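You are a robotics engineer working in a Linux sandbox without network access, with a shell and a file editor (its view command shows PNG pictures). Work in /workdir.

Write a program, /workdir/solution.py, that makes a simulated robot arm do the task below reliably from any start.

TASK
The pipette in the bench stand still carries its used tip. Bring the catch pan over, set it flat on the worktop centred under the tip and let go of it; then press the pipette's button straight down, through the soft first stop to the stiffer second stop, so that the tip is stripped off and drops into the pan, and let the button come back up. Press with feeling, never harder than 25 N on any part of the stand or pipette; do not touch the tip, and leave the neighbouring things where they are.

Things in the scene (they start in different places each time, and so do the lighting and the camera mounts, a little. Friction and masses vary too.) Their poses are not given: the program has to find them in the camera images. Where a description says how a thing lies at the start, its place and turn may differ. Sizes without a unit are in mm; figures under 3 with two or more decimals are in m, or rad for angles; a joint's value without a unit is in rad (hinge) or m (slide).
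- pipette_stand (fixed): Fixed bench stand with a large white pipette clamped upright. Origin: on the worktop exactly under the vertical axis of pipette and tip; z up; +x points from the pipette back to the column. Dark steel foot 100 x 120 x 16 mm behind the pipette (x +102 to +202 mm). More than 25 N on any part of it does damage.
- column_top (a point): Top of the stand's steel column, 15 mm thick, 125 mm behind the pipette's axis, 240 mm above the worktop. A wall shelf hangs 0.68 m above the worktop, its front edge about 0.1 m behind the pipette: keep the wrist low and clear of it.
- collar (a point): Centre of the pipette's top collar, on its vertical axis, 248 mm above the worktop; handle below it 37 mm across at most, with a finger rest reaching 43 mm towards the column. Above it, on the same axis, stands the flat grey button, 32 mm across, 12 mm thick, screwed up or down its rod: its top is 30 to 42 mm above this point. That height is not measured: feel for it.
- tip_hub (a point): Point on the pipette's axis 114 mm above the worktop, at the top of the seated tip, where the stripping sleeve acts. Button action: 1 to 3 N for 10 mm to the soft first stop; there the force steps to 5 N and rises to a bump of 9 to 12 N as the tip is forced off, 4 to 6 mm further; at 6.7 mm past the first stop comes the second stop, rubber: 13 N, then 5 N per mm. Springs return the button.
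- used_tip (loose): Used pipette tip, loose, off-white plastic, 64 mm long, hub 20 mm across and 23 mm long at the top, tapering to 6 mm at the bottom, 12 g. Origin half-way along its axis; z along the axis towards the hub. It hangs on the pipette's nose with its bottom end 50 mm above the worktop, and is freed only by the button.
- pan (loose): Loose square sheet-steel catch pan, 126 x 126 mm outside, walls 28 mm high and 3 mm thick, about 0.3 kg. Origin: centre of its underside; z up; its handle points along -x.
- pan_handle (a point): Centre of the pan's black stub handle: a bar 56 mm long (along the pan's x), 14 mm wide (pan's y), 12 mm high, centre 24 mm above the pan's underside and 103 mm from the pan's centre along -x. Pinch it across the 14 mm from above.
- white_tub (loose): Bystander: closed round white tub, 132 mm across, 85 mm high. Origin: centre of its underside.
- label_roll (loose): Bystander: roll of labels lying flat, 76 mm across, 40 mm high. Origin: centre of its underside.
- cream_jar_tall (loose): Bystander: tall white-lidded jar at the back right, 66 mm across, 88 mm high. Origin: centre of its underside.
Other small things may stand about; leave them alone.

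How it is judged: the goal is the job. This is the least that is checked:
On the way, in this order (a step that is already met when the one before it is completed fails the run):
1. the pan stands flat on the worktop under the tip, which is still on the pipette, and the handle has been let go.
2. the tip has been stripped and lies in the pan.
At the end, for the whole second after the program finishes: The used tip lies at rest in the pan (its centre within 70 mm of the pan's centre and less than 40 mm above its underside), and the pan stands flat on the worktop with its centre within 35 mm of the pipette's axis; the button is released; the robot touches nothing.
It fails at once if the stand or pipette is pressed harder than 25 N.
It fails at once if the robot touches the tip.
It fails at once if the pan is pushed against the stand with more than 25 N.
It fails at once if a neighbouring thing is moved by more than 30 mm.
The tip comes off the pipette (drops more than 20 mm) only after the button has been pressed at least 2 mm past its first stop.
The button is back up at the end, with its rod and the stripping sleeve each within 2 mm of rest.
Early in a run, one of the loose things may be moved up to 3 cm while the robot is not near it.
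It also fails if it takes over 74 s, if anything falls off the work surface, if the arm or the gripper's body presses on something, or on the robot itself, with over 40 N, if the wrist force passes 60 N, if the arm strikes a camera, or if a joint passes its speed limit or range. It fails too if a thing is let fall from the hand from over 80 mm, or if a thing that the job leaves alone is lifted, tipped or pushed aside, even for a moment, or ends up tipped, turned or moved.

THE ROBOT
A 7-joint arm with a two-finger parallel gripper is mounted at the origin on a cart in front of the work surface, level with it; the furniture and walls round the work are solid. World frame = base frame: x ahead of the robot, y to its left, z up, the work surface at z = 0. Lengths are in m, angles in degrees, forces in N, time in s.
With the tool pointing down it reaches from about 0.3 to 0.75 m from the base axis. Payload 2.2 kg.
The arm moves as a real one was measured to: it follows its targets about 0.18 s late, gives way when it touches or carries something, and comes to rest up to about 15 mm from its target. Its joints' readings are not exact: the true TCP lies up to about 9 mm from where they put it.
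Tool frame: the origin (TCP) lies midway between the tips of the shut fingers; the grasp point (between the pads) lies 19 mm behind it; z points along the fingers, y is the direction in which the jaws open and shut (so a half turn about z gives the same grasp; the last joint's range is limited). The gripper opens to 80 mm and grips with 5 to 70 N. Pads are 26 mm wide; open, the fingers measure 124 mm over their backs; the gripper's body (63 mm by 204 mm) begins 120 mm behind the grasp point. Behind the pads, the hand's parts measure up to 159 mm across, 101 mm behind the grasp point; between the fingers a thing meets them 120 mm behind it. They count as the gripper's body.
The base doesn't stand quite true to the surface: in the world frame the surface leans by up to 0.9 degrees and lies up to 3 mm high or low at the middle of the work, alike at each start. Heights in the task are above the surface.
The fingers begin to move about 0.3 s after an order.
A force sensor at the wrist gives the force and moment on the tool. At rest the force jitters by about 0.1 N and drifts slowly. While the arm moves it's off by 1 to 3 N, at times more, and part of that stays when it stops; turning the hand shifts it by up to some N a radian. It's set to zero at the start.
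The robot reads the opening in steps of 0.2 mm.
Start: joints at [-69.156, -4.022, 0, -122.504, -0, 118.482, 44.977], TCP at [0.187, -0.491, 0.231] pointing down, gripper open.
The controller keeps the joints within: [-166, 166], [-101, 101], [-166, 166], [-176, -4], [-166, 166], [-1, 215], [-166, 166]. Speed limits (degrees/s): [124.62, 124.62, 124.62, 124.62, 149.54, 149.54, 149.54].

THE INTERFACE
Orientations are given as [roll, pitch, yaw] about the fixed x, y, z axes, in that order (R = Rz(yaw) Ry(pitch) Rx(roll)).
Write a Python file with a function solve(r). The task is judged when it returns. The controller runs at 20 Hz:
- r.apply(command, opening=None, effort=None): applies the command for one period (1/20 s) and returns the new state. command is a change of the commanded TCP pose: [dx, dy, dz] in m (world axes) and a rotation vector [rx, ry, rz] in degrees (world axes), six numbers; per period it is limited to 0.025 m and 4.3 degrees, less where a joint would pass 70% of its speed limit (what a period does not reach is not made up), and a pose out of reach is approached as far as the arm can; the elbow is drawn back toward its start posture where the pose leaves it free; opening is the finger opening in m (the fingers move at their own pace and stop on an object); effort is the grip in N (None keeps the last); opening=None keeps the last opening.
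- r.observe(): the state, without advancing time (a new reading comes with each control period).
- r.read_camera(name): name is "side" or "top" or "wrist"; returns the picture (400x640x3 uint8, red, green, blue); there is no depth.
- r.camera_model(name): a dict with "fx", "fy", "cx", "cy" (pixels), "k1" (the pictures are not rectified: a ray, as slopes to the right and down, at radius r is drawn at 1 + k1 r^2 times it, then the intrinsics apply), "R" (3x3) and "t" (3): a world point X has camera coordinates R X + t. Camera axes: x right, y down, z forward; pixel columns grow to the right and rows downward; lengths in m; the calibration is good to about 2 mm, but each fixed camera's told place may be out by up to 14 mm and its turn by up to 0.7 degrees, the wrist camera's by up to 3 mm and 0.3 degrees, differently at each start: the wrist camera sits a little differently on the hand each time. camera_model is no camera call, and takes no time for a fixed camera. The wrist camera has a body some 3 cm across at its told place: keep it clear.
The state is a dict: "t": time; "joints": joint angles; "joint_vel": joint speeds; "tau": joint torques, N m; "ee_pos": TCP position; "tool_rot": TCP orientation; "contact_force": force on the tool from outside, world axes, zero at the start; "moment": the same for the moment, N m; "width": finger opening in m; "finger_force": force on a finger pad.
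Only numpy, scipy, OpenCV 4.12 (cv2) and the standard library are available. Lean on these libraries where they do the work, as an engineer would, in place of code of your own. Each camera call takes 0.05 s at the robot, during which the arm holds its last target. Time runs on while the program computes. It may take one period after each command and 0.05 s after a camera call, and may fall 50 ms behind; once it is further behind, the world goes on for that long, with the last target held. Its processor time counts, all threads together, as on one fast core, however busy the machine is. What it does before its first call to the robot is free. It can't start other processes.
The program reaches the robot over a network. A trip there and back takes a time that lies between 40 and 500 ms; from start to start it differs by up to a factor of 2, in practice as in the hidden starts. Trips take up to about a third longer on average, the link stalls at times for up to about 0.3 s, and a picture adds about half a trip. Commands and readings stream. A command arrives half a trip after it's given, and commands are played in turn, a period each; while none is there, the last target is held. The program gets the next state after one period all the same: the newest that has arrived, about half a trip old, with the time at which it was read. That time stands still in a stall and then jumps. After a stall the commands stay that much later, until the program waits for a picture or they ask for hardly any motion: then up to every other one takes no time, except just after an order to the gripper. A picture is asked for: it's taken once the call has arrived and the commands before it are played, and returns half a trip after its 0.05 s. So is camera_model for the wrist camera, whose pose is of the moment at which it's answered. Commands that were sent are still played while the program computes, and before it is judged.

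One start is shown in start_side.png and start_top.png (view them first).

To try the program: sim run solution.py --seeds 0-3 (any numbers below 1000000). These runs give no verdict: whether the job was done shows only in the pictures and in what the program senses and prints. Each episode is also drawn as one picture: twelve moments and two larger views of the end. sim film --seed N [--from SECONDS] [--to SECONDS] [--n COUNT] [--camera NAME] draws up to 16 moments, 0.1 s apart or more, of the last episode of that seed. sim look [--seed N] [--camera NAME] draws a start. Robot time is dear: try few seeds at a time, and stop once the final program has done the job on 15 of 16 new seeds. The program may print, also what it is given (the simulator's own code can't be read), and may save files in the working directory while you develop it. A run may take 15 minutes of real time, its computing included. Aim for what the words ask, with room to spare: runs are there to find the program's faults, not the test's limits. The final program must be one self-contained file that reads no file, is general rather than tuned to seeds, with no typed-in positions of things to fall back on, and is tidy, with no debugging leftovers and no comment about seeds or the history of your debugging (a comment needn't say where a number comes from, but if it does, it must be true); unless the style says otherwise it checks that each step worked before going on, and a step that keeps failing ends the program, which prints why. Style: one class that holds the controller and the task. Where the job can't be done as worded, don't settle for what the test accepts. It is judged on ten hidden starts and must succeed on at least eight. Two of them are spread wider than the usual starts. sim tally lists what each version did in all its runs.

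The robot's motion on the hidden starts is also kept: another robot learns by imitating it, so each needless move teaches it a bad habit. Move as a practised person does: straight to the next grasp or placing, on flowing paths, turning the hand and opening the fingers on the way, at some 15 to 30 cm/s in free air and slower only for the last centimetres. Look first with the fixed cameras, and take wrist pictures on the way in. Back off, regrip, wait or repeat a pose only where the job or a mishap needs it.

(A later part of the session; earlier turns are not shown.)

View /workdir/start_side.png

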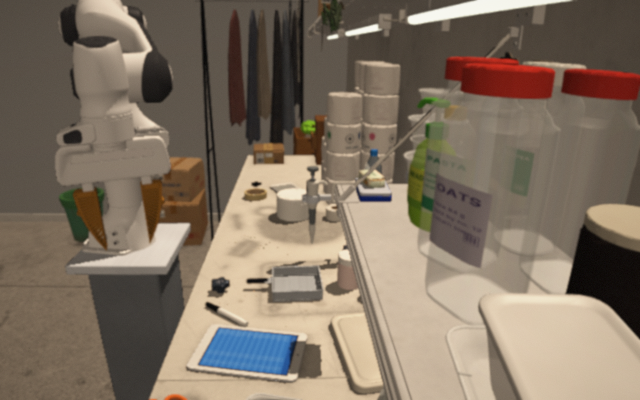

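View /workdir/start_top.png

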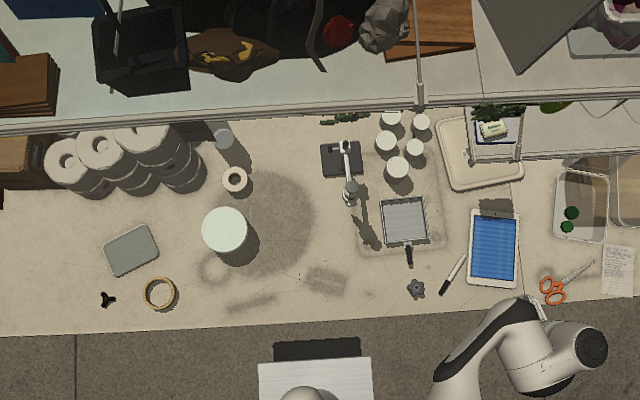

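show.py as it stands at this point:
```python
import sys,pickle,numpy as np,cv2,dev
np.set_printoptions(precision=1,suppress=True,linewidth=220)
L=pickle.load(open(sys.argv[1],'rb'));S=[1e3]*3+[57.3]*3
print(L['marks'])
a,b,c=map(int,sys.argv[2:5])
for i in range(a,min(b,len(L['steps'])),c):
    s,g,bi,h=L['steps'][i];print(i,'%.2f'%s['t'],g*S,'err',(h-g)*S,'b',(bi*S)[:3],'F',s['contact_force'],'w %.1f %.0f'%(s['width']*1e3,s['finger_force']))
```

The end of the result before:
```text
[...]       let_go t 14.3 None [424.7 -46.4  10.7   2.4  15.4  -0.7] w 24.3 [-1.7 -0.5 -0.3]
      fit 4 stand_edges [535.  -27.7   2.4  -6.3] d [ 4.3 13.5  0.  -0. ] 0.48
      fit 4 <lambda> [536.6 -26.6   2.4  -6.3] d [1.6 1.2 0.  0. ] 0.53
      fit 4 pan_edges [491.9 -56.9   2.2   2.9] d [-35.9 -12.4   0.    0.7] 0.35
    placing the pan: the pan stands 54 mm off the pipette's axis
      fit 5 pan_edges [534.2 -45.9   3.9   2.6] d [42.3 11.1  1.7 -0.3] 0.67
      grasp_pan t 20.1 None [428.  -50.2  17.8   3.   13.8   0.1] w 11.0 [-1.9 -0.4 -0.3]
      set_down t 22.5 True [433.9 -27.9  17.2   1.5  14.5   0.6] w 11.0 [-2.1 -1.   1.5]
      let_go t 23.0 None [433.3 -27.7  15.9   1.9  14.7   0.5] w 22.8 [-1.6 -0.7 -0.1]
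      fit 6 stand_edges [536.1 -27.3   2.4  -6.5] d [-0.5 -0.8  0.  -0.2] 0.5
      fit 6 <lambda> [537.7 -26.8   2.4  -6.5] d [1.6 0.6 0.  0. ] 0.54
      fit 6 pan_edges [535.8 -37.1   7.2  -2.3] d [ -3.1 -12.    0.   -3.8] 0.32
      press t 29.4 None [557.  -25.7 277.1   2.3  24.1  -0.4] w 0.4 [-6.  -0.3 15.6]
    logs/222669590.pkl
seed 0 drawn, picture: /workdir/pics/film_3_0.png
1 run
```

```bash
cd /workdir; f=$(ls -t logs/*|head -1); python3 show.py $f 0 700 4; python3 -c "
import pickle,numpy as np,cv2,dev
L=pickle.load(open('$f','rb'));I=[]
for i,(im,cam) in list(enumerate(L['views']))[1:7]:
    o=np.ascontiguousarray(np.clip(im[...,::-1]*1.4,0,255).astype('u1'))
    for k,n,g,p,sc,X in L['fits']:
        if k==i:
            for q in dev.proj(cam,X):cv2.circle(o,tuple(np.rint(q*16).astype(int)),4,{'pan_edges':(0,255,0),'stand_edges':(255,0,255)}.get(n,(0,0,255)),-1,cv2.LINE_AA,4)
    I.append(o)
cv2.imwrite('m.png',np.vstack([np.hstack(I[:3]),np.hstack(I[3:])]))"
```

View /workdir/m.png

View /workdir/pics/film_3_0.png

```text
[('follow', 0, 39), ('look', 39, 42), ('follow', 42, 67), ('let_go', 78, 90), ('grasp_pan', 0, 90), ('follow', 90, 111), ('look', 111, 114), ('follow', 114, 140), ('grasp_pan', 90, 154), ('follow', 154, 200), ('set_down', 200, 243), ('let_go', 243, 254), ('follow', 254, 289), ('look', 289, 292), ('follow', 292, 316), ('look', 316, 319), ('follow', 319, 345), ('grasp_pan', 292, 358), ('follow', 358, 383), ('set_down', 383, 407), ('let_go', 407, 417), ('follow', 417, 452), ('look', 452, 455), ('follow', 455, 475), ('press', 475, 542), ('follow', 542, 574)]
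0 0.74 [ 187.2 -490.8  232.   -69.1    0.1   -0. ] err [-0.2 -0.2  0.1 -0.  -0.  -0. ] b [-0.  0.  0.] F [ 0.   0.  -0.2] w 80.4 0
4 0.94 [ 197.2 -482.2  229.2  -67.5    0.7   -0. ] err [-10.1  -8.7   2.9  -1.7  -0.6  -0. ] b [ 0.  0. -0.] F [-0.4 -0.5 -0.1] w 80.4 0
8 1.14 [ 226.3 -457.3  220.9  -62.7    2.3   -0. ] err [-30.1 -29.1   9.3  -5.3  -2.1  -0.1] b [-0.3  0.3 -0.1] F [-1.  -0.4  0.3] w 73.5 0
12 1.34 [ 261.3 -427.3  211.   -57.     4.2   -0. ] err [-34.7 -39.9  10.1  -7.1  -3.   -0.3] b [-1.8  1.6  0.2] F [-0.9 -0.2 -1.1] w 54.0 0
16 1.54 [ 296.3 -397.3  201.1  -51.3    6.1   -0. ] err [-32.9 -38.8   9.9  -7.2  -3.1  -0.7] b [-3.9  3.   0.7] F [-0.4  0.6 -0.3] w 42.3 0
20 1.74 [ 331.3 -367.4  191.2  -45.5    8.    -0. ] err [-34.8 -35.9  10.6  -7.   -2.8  -0.7] b [-5.3  3.7  0.9] F [-0.3  0.4  0.1] w 42.1 0
24 1.94 [ 366.3 -337.4  181.3  -39.8    9.9   -0. ] err [-37.5 -33.7  10.8  -6.9  -2.6  -0.4] b [-6.   3.7  1. ] F [ 0.1 -0.  -0.5] w 42.1 0
28 2.14 [ 401.4 -307.4  171.4  -34.1   11.8   -0. ] err [-39.1 -32.3  10.5  -6.7  -2.4  -0.1] b [-6.   3.4  1.1] F [-1.3  0.4 -0.4] w 42.1 0
32 2.34 [ 430.8 -282.2  163.   -29.3   13.4   -0. ] err [-36.  -26.   11.2  -5.7  -1.8  -0. ] b [-5.6  2.7  0.9] F [-0.6  0.6 -0.5] w 42.1 0
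36 2.54 [ 441.2 -273.3  160.1  -27.6   14.    -0. ] err [-19.7  -7.9   9.2  -2.6  -0.5  -0.1] b [-4.6  1.2 -0.4] F [-1.6  0.5 -0.4] w 42.1 0
40 2.74 [ 441.5 -273.1  160.   -27.5   14.     0. ] err [-8.3  1.9  4.3 -0.5  0.1 -0.1] b [-4.1  0.3 -1. ] F [-0.7  0.4 -1. ] w 42.1 0
44 3.28 [ 441.3 -273.5  155.6  -27.4   14.     0. ] err [-7.6  1.4  5.6 -0.3  0.1 -0. ] b [-2.   0.1 -1.3] F [-1.1 -0.1 -0.4] w 42.1 0
48 3.48 [ 439.9 -276.2  125.1  -26.7   14.     0. ] err [-4.6  3.8 33.9 -0.9  0.3  0. ] b [-0.3 -0.1 -1.1] F [-1.2  0.4  0.4] w 42.1 0
52 3.68 [ 438.5 -279.1   77.3  -25.9   14.     0. ] err [-1.   4.2 58.8 -1.   0.5  0.1] b [ 0.5 -0.2 -1.1] F [-0.9 -0.2  0.9] w 42.1 0
56 3.88 [ 438.2 -279.6   40.2  -25.8   14.     0. ] err [-1.8  2.3 48.7 -0.4  0.2  0.3] b [ 1.  -0.5 -1.1] F [-0.6 -0.4 -0.7] w 42.1 0
60 4.08 [ 438.2 -279.6   19.5  -25.8   14.     0. ] err [-2.2  2.8 26.  -0.2 -0.2  0.6] b [ 1.6 -1.2 -1.1] F [-0.9 -1.  -1. ] w 42.1 0
64 4.28 [ 438.2 -279.6   12.8  -25.8   14.     0. ] err [-2.5  3.8  9.6 -0.2 -0.1  0.7] b [ 2.3 -2.2 -1. ] F [-2.1  0.5  1.3] w 42.1 1
68 4.70 [ 438.2 -279.6   12.4  -25.8   14.     0. ] err [ 0.3  2.2  8.9 -0.   0.6  0.4] b [ 2.2 -2.5 -1.2] F [-2.2  0.8  4.4] w 42.1 2
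72 4.90 [ 438.2 -279.6   12.4  -25.8   14.     0. ] err [1.3 3.1 9.  0.1 0.6 0.4] b [ 2.2 -2.5 -1.2] F [-0.8  1.   3.7] w 28.8 2
76 5.10 [ 438.2 -279.6   12.4  -25.8   14.     0. ] err [2.  3.7 9.2 0.2 0.7 0.4] b [ 2.2 -2.5 -1.2] F [-1.   1.   3.8] w 8.8 2
80 5.30 [ 438.2 -279.6   12.4  -25.8   14.     0. ] err [1.3 2.3 9.3 0.1 0.7 0.3] b [ 2.2 -2.5 -1.2] F [-1.4  1.1  4.9] w 0.4 3
84 5.50 [ 438.2 -279.6   12.4  -25.8   14.     0. ] err [1.3 2.3 9.3 0.1 0.7 0.3] b [ 2.2 -2.5 -1.2] F [-1.8  0.9  4.8] w 0.6 3
88 5.70 [ 438.2 -279.6   12.4  -25.8   14.     0. ] err [ 0.1  0.6  9.1 -0.1  0.7  0.3] b [ 2.2 -2.5 -1.2] F [-1.8 -1.   3.2] w 17.0 2
92 5.90 [ 438.2 -279.6   16.8  -25.8   14.     0. ] err [-0.5 -0.2  4.4 -0.2  0.7  0.3] b [ 2.3 -2.5 -3.6] F [-1.7 -0.8  3. ] w 37.0 2
96 6.10 [ 438.2 -279.6   47.8  -25.8   14.     0. ] err [ -0.2  -0.5 -26.3  -0.2   0.7   0.2] b [ 2.5 -2.4 -4.4] F [-2.2  0.3  2. ] w 41.9 1
100 6.30 [ 438.2 -279.6  100.2  -25.8   14.     0. ] err [  2.9  -1.2 -66.7   0.    0.4   0.3] b [ 2.  -2.2 -4.4] F [-1.6 -1.  -0.9] w 42.1 1
104 6.50 [ 438.2 -279.6  145.7  -25.8   14.     0. ] err [  7.7  -3.  -66.4   0.4   0.1   0.4] b [-0.1 -1.4 -4.5] F [-1.9 -0.6 -1.4] w 42.1 0
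108 6.70 [ 438.2 -279.6  162.   -25.8   14.     0. ] err [  6.8  -2.7 -29.5   0.8   0.4   0.2] b [-2.1 -0.6 -4.6] F [ 0.2 -0.4  1.4] w 42.1 0
112 6.90 [ 438.2 -279.6  162.4  -25.8   14.     0. ] err [ 2.2 -0.5 -5.2  1.1  0.5  0. ] b [-2.5 -0.4 -4.6] F [-1.6 -0.2  1.4] w 42.1 0
116 7.42 [ 439.2 -278.9  158.2  -26.    14.     0. ] err [-0.9 -0.7 -0.2  1.2  0.2  0. ] b [-2.6 -0.4 -3.5] F [-1.2 -0.1 -0.6] w 42.1 0
120 7.62 [ 446.1 -274.3  128.7  -26.9   14.     0. ] err [-7.6 -4.3 28.2  1.8  0.1  0. ] b [-2.4 -0.4 -2.9] F [-1.3 -0.2 -0.2] w 42.1 0
124 7.83 [ 454.1 -269.    81.6  -27.9   14.     0. ] err [-12.6  -5.6  56.1   1.7  -0.4   0. ] b [-1.8 -0.9 -2.8] F [-1.1  0.3  0.6] w 42.1 0
128 8.03 [ 455.4 -268.2   44.   -28.1   14.     0. ] err [-7.6 -1.8 48.2  0.9 -0.6 -0.2] b [-0.7 -0.9 -2.5] F [-1.   0.1 -1.2] w 42.1 0
132 8.22 [ 455.4 -268.1   22.7  -28.1   14.     0. ] err [-4.5  1.7 25.   0.4 -0.8 -0. ] b [ 0.6 -1.2 -2.4] F [-1.2  0.2 -0.5] w 42.1 0
136 8.43 [ 455.4 -268.1   15.6  -28.1   14.     0. ] err [-4.4  3.3  6.4  0.2 -0.7  0.1] b [ 1.9 -2.2 -2.3] F [-1.1 -0.3 -0.8] w 42.1 0
140 8.62 [ 455.4 -268.1   15.1  -28.1   14.     0. ] err [-4.   2.9 -1.1  0.  -0.5  0.1] b [ 3.1 -3.  -1.7] F [-1.1 -0.5 -0.9] w 42.1 0
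144 8.82 [ 455.4 -268.1   15.1  -28.1   14.     0. ] err [-3.   2.2 -0.9  0.  -0.2  0. ] b [ 3.1 -3.  -1.7] F [-1.1 -0.  -0.6] w 42.1 0
148 9.03 [ 455.4 -268.1   15.1  -28.1   14.     0. ] err [-2.8  2.1 -0.7  0.  -0.2  0. ] b [ 3.1 -3.  -1.7] F [-1.1 -0.1 -0.3] w 35.2 0
152 9.22 [ 455.4 -268.1   15.1  -28.1   14.     0. ] err [-2.7  2.1 -0.8  0.1 -0.2 -0. ] b [ 3.1 -3.  -1.7] F [-1.1 -0.  -0.3] w 15.5 0
156 9.43 [ 455.4 -268.1   18.5  -28.1   14.     0. ] err [-2.6  2.2 -4.1  0.  -0.2 -0. ] b [ 3.8 -3.6 -1.5] F [-1.1  0.   0. ] w 11.0 70
160 9.62 [ 455.3 -267.9   25.7  -28.1   14.     0. ] err [ -2.3   1.9 -11.2   0.   -0.1  -0. ] b [ 4.4 -4.2 -1.4] F [-1.2  0.2 -1. ] w 11.0 70
164 9.82 [ 448.6 -258.9   26.1  -27.5   14.     0. ] err [  5.6  -8.  -10.6  -0.5   0.   -0. ] b [ 4.9 -4.8 -0.8] F [-0.9 -0.3 -1.9] w 11.0 70
168 10.03 [ 431.4 -231.9   26.1  -25.5   14.     0. ] err [ 23.5 -33.5 -10.4  -2.4   0.   -0. ] b [ 4.9 -5.1  2.4] F [-0.8 -0.5 -2.7] w 11.0 70
172 10.22 [ 416.7 -198.1   26.1  -22.    14.     0. ] err [ 30.  -50.9 -10.1  -4.8  -0.5  -0.1] b [ 4.  -5.7  4.8] F [-1.6 -0.7 -1.5] w 11.0 70
176 10.43 [ 411.5 -164.7   26.1  -17.2   14.     0. ] err [ 20.5 -50.   -7.8  -7.   -0.9   0.1] b [ 1.9 -6.5  6.7] F [-0.9 -0.3 -2. ] w 11.0 70
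180 10.62 [ 415.3 -133.3   26.1  -11.6   14.     0. ] err [  5.1 -44.   -5.9  -8.6  -1.    0.4] b [-0.3 -7.4  8.2] F [-1.1 -0.7 -2.4] w 11.0 70
184 10.82 [ 422.6 -102.8   26.1   -5.9   14.     0. ] err [ -5.2 -42.2  -3.5  -9.1  -0.8   0.6] b [-1.5 -8.1  9.2] F [-1.9 -1.3 -2.8] w 11.0 70
188 11.03 [426.8 -73.9  26.1  -1.2  14.    0. ] err [ -5.5 -41.4  -1.4  -8.   -0.5   0.5] b [-2.1 -8.7  9.5] F [-1.3 -1.2 -2. ] w 11.0 70
192 11.22 [426.4 -54.2  26.1   1.4  14.    0. ] err [ -0.8 -32.3  -0.7  -5.4  -0.3   0.5] b [-2.1 -9.2  9.7] F [-1.3 -0.1 -2.4] w 11.0 70
196 11.43 [425.5 -46.8  26.1   2.2  14.    0. ] err [  0.4 -17.4  -0.8  -2.8  -0.2   0.4] b [-1.8 -9.5  9.9] F [-1.4 -0.9 -3.5] w 11.0 70
200 11.62 [425.4 -46.2  24.6   2.3  14.    0. ] err [-0.9 -8.3  0.9 -1.3 -0.1  0.2] b [-1.4 -9.2 10. ] F [-2.  -0.5 -2.2] w 11.0 70
204 11.82 [425.4 -46.2  18.6   2.3  14.    0. ] err [-1.3 -6.8  7.2 -0.9  0.   0.1] b [-1.1 -7.2 10. ] F [-1.4 -0.8 -2.5] w 11.0 70
208 12.03 [425.4 -46.2  13.6   2.3  14.    0. ] err [-2.  -4.9 11.8 -0.7  0.3 -0. ] b [-0.7 -6.1 10. ] F [-1.7 -1.1 -2.9] w 11.0 70
212 12.22 [425.4 -46.2  11.6   2.3  14.    0. ] err [-2.7 -2.2 11.8 -0.4  0.6  0. ] b [-0.2 -6.  10. ] F [-1.8 -0.4 -2.4] w 11.0 70
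216 12.43 [425.4 -46.2   9.6   2.3  14.    0. ] err [-3.8 -1.7 10.7 -0.3  0.5 -0. ] b [ 0.4 -5.6 10. ] F [-1.7 -0.4 -2.8] w 11.0 70
220 12.62 [425.4 -46.2   7.6   2.3  14.    0. ] err [-4.8 -1.9 10.4 -0.2  0.5 -0.1] b [ 1.4 -5.3 10. ] F [-1.6 -0.7 -2.5] w 11.0 70
224 12.82 [425.4 -46.2   5.6   2.3  14.    0. ] err [-5.5 -1.5 10.4 -0.1  0.5 -0.1] b [ 2.3 -5.1 10. ] F [-1.5 -0.6 -2.5] w 11.0 70
228 13.03 [425.4 -46.2   3.6   2.3  14.    0. ] err [-6.5 -1.4 10.4 -0.1  0.5 -0.2] b [ 3.4 -4.8 10. ] F [-1.5 -1.  -2.5] w 11.0 70
232 13.22 [425.4 -46.2   1.6   2.3  14.    0. ] err [-6.5 -2.3 11.5 -0.   0.6 -0.3] b [ 4.5 -4.4 10. ] F [-1.9 -0.7 -1. ] w 11.0 70
236 13.43 [425.4 -46.2  -0.4   2.3  14.    0. ] err [-5.5 -3.3 13.2 -0.   0.8 -0.4] b [ 5.2 -3.9 10. ] F [-2.2 -0.3 -0.1] w 11.0 70
240 13.62 [425.4 -46.2  -2.4   2.3  14.    0. ] err [-3.6 -3.1 14.8 -0.   1.  -0.5] b [ 5.7 -3.5 10. ] F [-2.3 -1.1  0.4] w 11.0 70
244 13.82 [425.4 -46.2  -3.4   2.3  14.    0. ] err [-1.6 -1.5 15.4  0.   1.3 -0.6] b [ 5.7 -3.4 10. ] F [-2.4 -1.1  1.5] w 11.0 70
248 14.03 [425.4 -46.2  -3.4   2.3  14.    0. ] err [-0.2 -0.7 15.2  0.1  1.5 -0.7] b [ 5.7 -3.4 10. ] F [-2.5 -0.9  2.1] w 11.0 70
252 14.22 [425.4 -46.2  -3.4   2.3  14.    0. ] err [-0.3 -0.4 14.8  0.1  1.4 -0.7] b [ 5.7 -3.4 10. ] F [-1.7 -0.4 -0.3] w 19.6 0
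256 14.43 [425.4 -46.2   1.    2.3  14.    0. ] err [-1.5  0.   8.2  0.1  1.2 -0.6] b [ 6.1 -3.4  6.5] F [-1.7 -0.8 -0.6] w 38.9 0
260 14.62 [425.7 -46.2  31.9   2.3  14.    0. ] err [ -0.9  -0.8 -22.7   0.4   1.2  -0.8] b [ 6.5 -3.3  4.8] F [-2.1 -0.6 -0.8] w 41.9 0
264 14.82 [427.3 -46.1  84.3   2.3  14.3   0. ] err [  3.5  -4.3 -66.4   1.7   0.5  -1. ] b [ 5.3 -2.1  4.7] F [-2.3 -0.6 -1.8] w 42.1 0
268 15.03 [430.6 -45.9 138.1   2.3  14.7   0. ] err [  8.3  -0.8 -78.9   1.5  -0.2  -0.2] b [ 2.2 -1.7  4.7] F [-1.9 -1.3 -1.7] w 42.1 0
272 15.22 [436.  -45.7 191.8   2.3  15.4   0. ] err [  7.1   2.8 -72.3   0.9  -0.2   0.3] b [-1.6 -2.6  4.8] F [-1.2 -0.1 -0.3] w 28.8 0
276 15.43 [444.3 -45.2 244.9   2.3  16.5   0. ] err [ -2.    2.9 -67.9   0.6  -0.6   0.3] b [-3.9 -3.5  4.9] F [-0.9 -0.6 -0.1] w 8.8 0
280 15.62 [458.4 -44.5 295.9   2.3  18.4   0. ] err [-14.    1.7 -64.7   0.4  -1.4   0.1] b [-4.6 -4.3  5. ] F [-0.6 -0.5 -0.5] w 0.4 0
284 15.82 [478.6 -43.4 324.6   2.3  21.1   0. ] err [-24.9  -0.1 -40.9   0.3  -2.4  -0.1] b [-4.4 -4.6  5.1] F [-1.5 -0.5 -0.1] w 0.4 0
288 16.02 [485.6 -43.  326.4   2.3  22.    0. ] err [-16.1  -2.   -3.8   0.   -0.7  -0.4] b [-3.4 -4.4  4.6] F [-0.9 -1.4  1. ] w 0.4 0
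292 16.40 [485.5 -43.1 326.1   2.3  22.    0. ] err [-9.6 -3.3  2.  -0.2 -0.3 -0.3] b [-2.4 -4.   4.4] F [-2.  -0.9 -0.6] w 0.4 0
296 16.62 [477.7 -44.6 313.1   2.3  21.4   0. ] err [-1.4 -1.7 14.  -0.3  0.2 -0.2] b [-0.2 -3.3  4. ] F [-1.5 -0.6 -0.6] w 0.4 0
300 16.82 [455.  -49.  275.4   2.5  19.5   0. ] err [20.6  2.4 48.2 -0.4  1.6 -0.1] b [ 1.6 -2.5  3.1] F [-0.9 -0.2  1.1] w 7.5 0
304 17.02 [427.8 -54.3 230.1   2.6  17.3   0. ] err [35.6  4.3 65.8 -1.1  1.9  0.3] b [ 2.3 -1.8  2.4] F [-1.5 -0.5  1.4] w 26.9 0
308 17.23 [402.  -59.4 187.2   2.8  15.2   0. ] err [38.5  4.2 61.3 -2.   1.6  0.4] b [ 1.9 -1.   2.4] F [-1.1 -1.1 -0.8] w 41.3 0
312 17.43 [388.4 -62.  164.5   2.9  14.1   0. ] err [26.   2.5 37.5 -2.2  0.7  0.4] b [ 1.1 -0.4  2.7] F [-2.3 -0.4 -1.7] w 42.1 0
316 17.62 [387.  -62.3 162.2   2.9  14.    0. ] err [ 7.7  0.2  9.1 -1.7 -0.2  0.2] b [ 0.8 -0.2  2.9] F [-2.  -0.2 -1.9] w 42.1 0
320 18.18 [387.8 -62.1 160.8   2.9  14.    0. ] err [ 2.6  0.1  2.5 -0.9 -0.2  0.1] b [ 0.1 -0.3  2.7] F [-1.4 -0.7 -0.3] w 42.1 0
324 18.38 [399.1 -58.9 141.    2.8  14.    0. ] err [-8.  -2.9 22.2 -0.7  0.1 -0. ] b [-0.9 -0.3  2.3] F [-1.2 -0.6  0.3] w 42.1 0
328 18.58 [420.7 -53.   98.4   2.7  14.    0. ] err [-23.   -6.9  55.1   0.1   1.2  -0.6] b [-2.  -0.5  1.7] F [-2.6 -0.5  1. ] w 42.1 0
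332 18.78 [428.7 -50.8  56.1   2.6  14.    0. ] err [-16.7  -3.9  61.6   1.    1.5  -1. ] b [-2.5 -0.6  1.5] F [-1.3 -0.5  1.1] w 42.1 0
336 18.98 [429.2 -50.7  28.1   2.6  14.    0. ] err [-13.3   2.5  40.6   0.4   0.6  -0.1] b [ 0.5 -1.3  1.9] F [-1.4 -0.7 -1.5] w 42.1 0
340 19.18 [429.3 -50.7  15.9   2.6  14.    0. ] err [-11.3   2.8  19.5  -0.2  -0.1   0.5] b [ 3.7 -2.2  2.3] F [-2.5 -0.9 -0.5] w 42.1 0
344 19.38 [429.3 -50.7  13.9   2.6  14.    0. ] err [-6.6  0.9  6.6 -0.2 -0.3  0.4] b [ 5.2 -2.4  2.7] F [-1.8 -0.6 -0.9] w 42.1 0
348 19.63 [429.3 -50.7  13.9   2.6  14.    0. ] err [-2.4 -1.2  3.4  0.1 -0.3  0.2] b [ 5.3 -2.3  2.6] F [-1.5 -0.2 -0.3] w 42.1 0
352 19.83 [429.3 -50.7  13.9   2.6  14.    0. ] err [-1.5 -1.   3.8  0.2 -0.2  0.1] b [ 5.3 -2.3  2.6] F [-1.8 -0.6 -0.3] w 35.2 0
356 20.03 [429.3 -50.7  13.9   2.6  14.    0. ] err [-1.3  0.1  3.8  0.4 -0.2  0.1] b [ 5.3 -2.3  2.6] F [-1.8 -0.4 -0.3] w 15.5 0
360 20.23 [429.3 -50.7  17.3   2.6  14.    0. ] err [-1.1  0.9  0.5  0.5 -0.2  0.1] b [ 5.6 -2.6  1.6] F [-1.6 -0.9 -0.8] w 11.0 70
364 20.43 [429.2 -50.6  24.5   2.6  14.    0. ] err [-1.   0.8 -6.7  0.6 -0.2  0.1] b [ 6.  -2.8  1.3] F [-1.8 -0.9 -1.2] w 11.0 70
368 20.63 [427.4 -47.3  24.9   2.4  14.    0. ] err [ 1.9 -3.  -6.7  1.4 -0.2 -0.3] b [ 6.  -3.   1.4] F [-1.7 -1.  -1.6] w 11.0 70
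372 20.83 [426.4 -38.1  24.9   2.2  14.    0. ] err [  3.6 -11.   -6.5   1.3  -0.3  -0.3] b [ 5.9 -3.6  3.3] F [-2.1 -1.  -1.1] w 11.0 70
376 21.03 [429.8 -32.3  24.9   2.3  14.    0. ] err [  1.9 -12.7  -5.7   0.8  -0.3  -0.3] b [ 4.5 -3.8  4.6] F [-1.9 -0.9 -1.8] w 11.0 70
380 21.23 [431.4 -30.9  24.9   2.3  14.    0. ] err [ 1.8 -8.5 -5.   0.6 -0.3 -0.2] b [ 2.7 -3.1  5.6] F [-1.2 -0.7 -2.1] w 11.0 70
384 21.43 [431.5 -30.9  21.9   2.3  14.    0. ] err [ 2.3 -6.4 -1.6  0.4 -0.2 -0.2] b [ 2.4 -2.   6. ] F [-1.7 -0.6 -2.5] w 11.0 70
388 21.63 [431.5 -30.9  15.9   2.3  14.    0. ] err [ 2.4 -5.8  4.4  0.4 -0.2 -0.2] b [ 1.7 -0.2  6. ] F [-1.6 -0.8 -2.8] w 11.0 70
392 21.83 [431.5 -30.9  11.9   2.3  14.    0. ] err [ 1.3 -3.3  7.7 -0.  -0.3  0.1] b [1.3 0.7 6. ] F [-1.3 -0.6 -1.7] w 11.0 70
396 22.03 [431.5 -30.9   9.9   2.3  14.    0. ] err [ 1.3  0.2  8.5 -0.9 -0.2  0.5] b [1.1 0.4 6. ] F [-1.7 -0.6 -1.1] w 11.0 70
400 22.23 [431.5 -30.9   7.9   2.3  14.    0. ] err [ 1.9  1.5  9.8 -1.1  0.1  0.5] b [0.7 0.2 6. ] F [-2.2 -1.1  0.5] w 11.0 70
404 22.43 [431.5 -30.9   5.9   2.3  14.    0. ] err [ 2.3  2.7 11.5 -0.9  0.4  0.6] b [ 0.4 -0.4  6. ] F [-1.8 -0.9  1.2] w 11.0 70
408 22.63 [431.5 -30.9   4.9   2.3  14.    0. ] err [ 2.4  3.  12.1 -0.8  0.6  0.6] b [ 0.2 -0.7  6. ] F [-2.3 -1.   2.1] w 11.0 70
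412 22.83 [431.5 -30.9   4.9   2.3  14.    0. ] err [ 2.5  2.9 12.  -0.6  0.8  0.5] b [ 0.2 -0.7  6. ] F [-2.  -0.6  2.4] w 11.0 70
416 23.03 [431.5 -30.9   4.9   2.3  14.    0. ] err [ 1.8  3.1 10.9 -0.5  0.7  0.5] b [ 0.2 -0.7  6. ] F [-1.9 -0.7 -0.1] w 22.8 0
420 23.23 [431.5 -30.9  14.    2.3  14.    0. ] err [-0.   3.4 -0.6 -0.5  0.3  0.5] b [-0.  -1.9  3. ] F [-1.8 -0.5 -0.3] w 40.4 0
424 23.43 [432.1 -30.9  52.5   2.3  14.1   0. ] err [  1.4   0.6 -37.6   0.7   0.3  -0.1] b [-0.3 -2.5  2.6] F [-1.9 -0.6 -0.7] w 41.9 0
428 23.63 [434.2 -30.8 106.1   2.3  14.4   0. ] err [  3.5   0.3 -69.    1.5  -0.3  -0.3] b [-1.9 -2.2  2.7] F [-1.  -0.3 -2. ] w 42.1 0
432 23.83 [438.2 -30.6 159.9   2.3  14.9   0. ] err [  2.9   1.2 -69.5   1.   -0.5   0.2] b [-3.9 -2.7  2.7] F [-0.3 -0.6 -0.6] w 35.2 0
436 24.03 [444.6 -30.3 213.4   2.3  15.7   0. ] err [ -1.9   1.2 -62.6   0.5  -0.4   0.5] b [-5.5 -3.1  2.8] F [-2.6 -0.5 -0.7] w 15.5 0
440 24.23 [454.7 -29.9 266.1   2.3  17.1   0. ] err [-10.2   1.1 -59.7   0.4  -0.8   0.5] b [-5.8 -3.5  2.9] F [-1.  -0.2 -0.4] w 0.7 0
444 24.43 [472.2 -29.2 312.2   2.3  19.4   0. ] err [-20.4   0.7 -52.5   0.3  -1.7   0.4] b [-5.3 -3.9  2.8] F [-2.2 -1.1  0. ] w 0.4 0
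448 24.63 [489.7 -28.5 326.3   2.3  21.7   0. ] err [-22.4  -0.1 -19.1   0.2  -1.7   0.2] b [-4.4 -4.2  2.7] F [-1.1 -0.2  0.2] w 0.4 0
452 24.83 [491.6 -28.4 326.4   2.3  22.    0. ] err [-12.7  -0.9   1.9   0.   -0.1  -0. ] b [-3.4 -4.1  1.9] F [-1.5 -0.5  0.1] w 0.4 0
456 25.15 [492.4 -28.4 326.4   2.3  22.    0. ] err [-10.7  -1.6  -1.5  -0.1  -0.6  -0. ] b [-1.5 -3.8  2.1] F [-1.5 -0.7 -0.7] w 0.4 0
460 25.35 [503.9 -27.9 326.4   2.3  22.    0. ] err [-20.8  -2.3  -1.4  -0.1  -0.6  -0. ] b [-0.2 -3.4  2.5] F [-2.3 -0.7 -0.6] w 0.4 0
464 25.55 [528.7 -27.  325.7   2.3  22.    0. ] err [-36.5  -3.7   1.4  -0.2  -0.4  -0.1] b [-0.2 -2.9  2.4] F [-2.  -1.1 -0.7] w 0.4 0
468 25.75 [547.5 -26.4 314.1   2.3  22.    0. ] err [-34.4  -3.9  13.4  -0.1  -0.1  -0.2] b [-0.2 -2.2  2.1] F [-2.4 -0.6  0.6] w 0.4 0
472 25.95 [547.9 -26.3 303.2   2.3  22.    0. ] err [-13.7  -2.6  13.   -0.1  -0.3  -0.1] b [ 1.6 -1.6  3.4] F [-0.7 -0.6  0.2] w 0.4 0
476 26.15 [547.9 -26.3 300.    2.3  22.    0. ] err [-6.5 -2.   1.7 -0.1 -0.8 -0. ] b [ 3.8 -1.   3.7] F [-1.2 -1.1 -1.3] w 0.4 0
480 26.35 [547.9 -26.3 295.    2.3  22.    0. ] err [-4.3 -1.1  5.2 -0.  -0.6 -0.1] b [ 4.8 -0.7  3.7] F [-1.6 -0.8 -0.5] w 0.4 0
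484 26.55 [547.9 -26.3 290.    2.3  22.    0. ] err [-2.6 -0.4  8.7 -0.  -0.5 -0.1] b [ 5.5 -0.6  3.7] F [-1.7 -0.7 -0.7] w 0.4 0
488 26.75 [547.9 -26.3 285.    2.3  22.    0. ] err [-0.8 -0.3 10.8 -0.  -0.5 -0.1] b [ 5.6 -0.6  3.7] F [-2.8 -0.9  0.9] w 0.4 1
492 26.92 [547.9 -26.3 280.    2.3  22.    0. ] err [ 0.4 -0.2 13.9 -0.  -0.5 -0.1] b [ 5.5 -0.5  3.7] F [-3.1 -0.6  1.2] w 0.4 1
496 27.15 [547.9 -26.3 275.6   2.3  22.    0. ] err [ 2.3  0.  15.2 -0.  -0.5 -0.1] b [ 5.2 -0.5  3.7] F [-2.6 -0.8  1.6] w 0.4 1
500 27.35 [547.9 -26.3 270.6   2.3  22.    0. ] err [ 3.5  0.1 19.2 -0.  -0.4 -0.1] b [ 4.4 -0.6  3.7] F [-2.7 -0.7  1.8] w 0.4 1
504 27.55 [547.9 -26.3 265.6   2.3  22.    0. ] err [ 3.7  0.2 21.2 -0.  -0.4 -0.2] b [ 4.  -0.6  3.7] F [-3.2 -0.5  3. ] w 0.4 2
508 27.75 [547.4 -26.3 260.6   2.3  22.    0. ] err [ 4.8  0.2 24.9 -0.  -0.1 -0.2] b [ 3.8 -0.6  3.7] F [-4.3 -0.8  5.1] w 0.4 3
512 27.95 [546.7 -26.3 255.8   2.3  22.    0. ] err [ 5.8  0.2 27.6 -0.   0.1 -0.2] b [ 3.8 -0.6  3.7] F [-5.3 -0.7  7.6] w 0.4 4
516 28.15 [545.6 -26.3 252.6   2.3  22.    0. ] err [ 7.3  0.2 29.9 -0.   0.4 -0.2] b [ 3.8 -0.6  3.7] F [-6.3 -0.4  9.4] w 0.4 5
520 28.35 [544.4 -26.2 249.1   2.3  22.    0. ] err [ 7.8  0.2 29.9 -0.   0.4 -0.3] b [ 3.8 -0.6  3.7] F [-4.  -0.4  8.2] w 0.4 5
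524 28.55 [543.7 -26.1 245.7   2.3  22.    0. ] err [10.9  0.3 33.2  0.   1.2 -0.4] b [ 3.8 -0.6  3.7] F [-2.1 -0.5  8.1] w 0.4 4
528 28.75 [543.4 -26.  242.2   2.3  22.    0. ] err [12.7  0.3 36.4  0.   1.6 -0.4] b [ 3.8 -0.6  3.7] F [-2.8 -0.3  9.9] w 0.4 5
532 28.95 [542.9 -25.9 239.8   2.3  22.    0. ] err [13.6  0.1 38.3  0.   1.8 -0.4] b [ 3.8 -0.6  3.7] F [-4.3 -0.1 12.4] w 0.4 6
536 29.15 [542.1 -25.7 238.1   2.3  22.    0. ] err [14.7  0.  39.5  0.   2.  -0.4] b [ 3.8 -0.6  3.7] F [-5.2 -0.4 13.9] w 0.4 7
540 29.35 [541.  -25.6 236.9   2.3  22.    0. ] err [16.  -0.  40.3  0.   2.1 -0.4] b [ 3.8 -0.6  3.7] F [-6.  -0.2 15.6] w 0.4 8
544 29.55 [540.8 -25.6 237.9   2.3  22.    0. ] err [16.3 -0.  38.9 -0.   2.2 -0.4] b [ 3.8 -0.6  3.7] F [-6.7 -0.2 16.1] w 0.4 8
548 29.75 [541.6 -25.7 247.1   2.3  22.    0. ] err [15.7  0.1 29.5 -0.   2.3 -0.4] b [ 3.8 -0.6  3.7] F [-6.8 -0.1 16.8] w 0.4 8
552 29.95 [542.8 -25.8 262.5   2.3  22.    0. ] err [14.5  0.2 15.  -0.   2.3 -0.4] b [ 3.8 -0.6  3.7] F [-6.8 -0.1 14. ] w 0.4 7
556 30.15 [544.1 -26.  278.5   2.3  22.    0. ] err [12.1  0.4  0.5  0.   2.3 -0.5] b [ 3.8 -0.6  3.7] F [-3.1 -0.6  8.7] w 0.4 5
560 30.35 [545.4 -26.1 294.4   2.3  22.    0. ] err [ 10.5   0.5 -11.8   0.1   2.   -0.5] b [ 3.8 -0.6  3.7] F [-1.1 -0.6  4.4] w 0.4 3
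564 30.55 [546.6 -26.2 310.4   2.3  22.    0. ] err [  8.4   0.5 -21.2   0.1   1.4  -0.5] b [ 3.8 -0.6  3.7] F [-0.2 -1.3  1.4] w 0.4 1
568 30.75 [547.6 -26.3 322.8   2.3  22.    0. ] err [  7.6   0.6 -24.8   0.1   0.9  -0.4] b [ 3.8 -0.6  3.7] F [-1.5 -0.5  0.3] w 0.4 0
572 30.95 [547.9 -26.3 326.4   2.3  22.    0. ] err [  5.2   1.1 -17.7   0.1   0.2  -0.3] b [ 3.8 -0.6  3.7] F [-1.8 -0.7 -0. ] w 0.4 0
```

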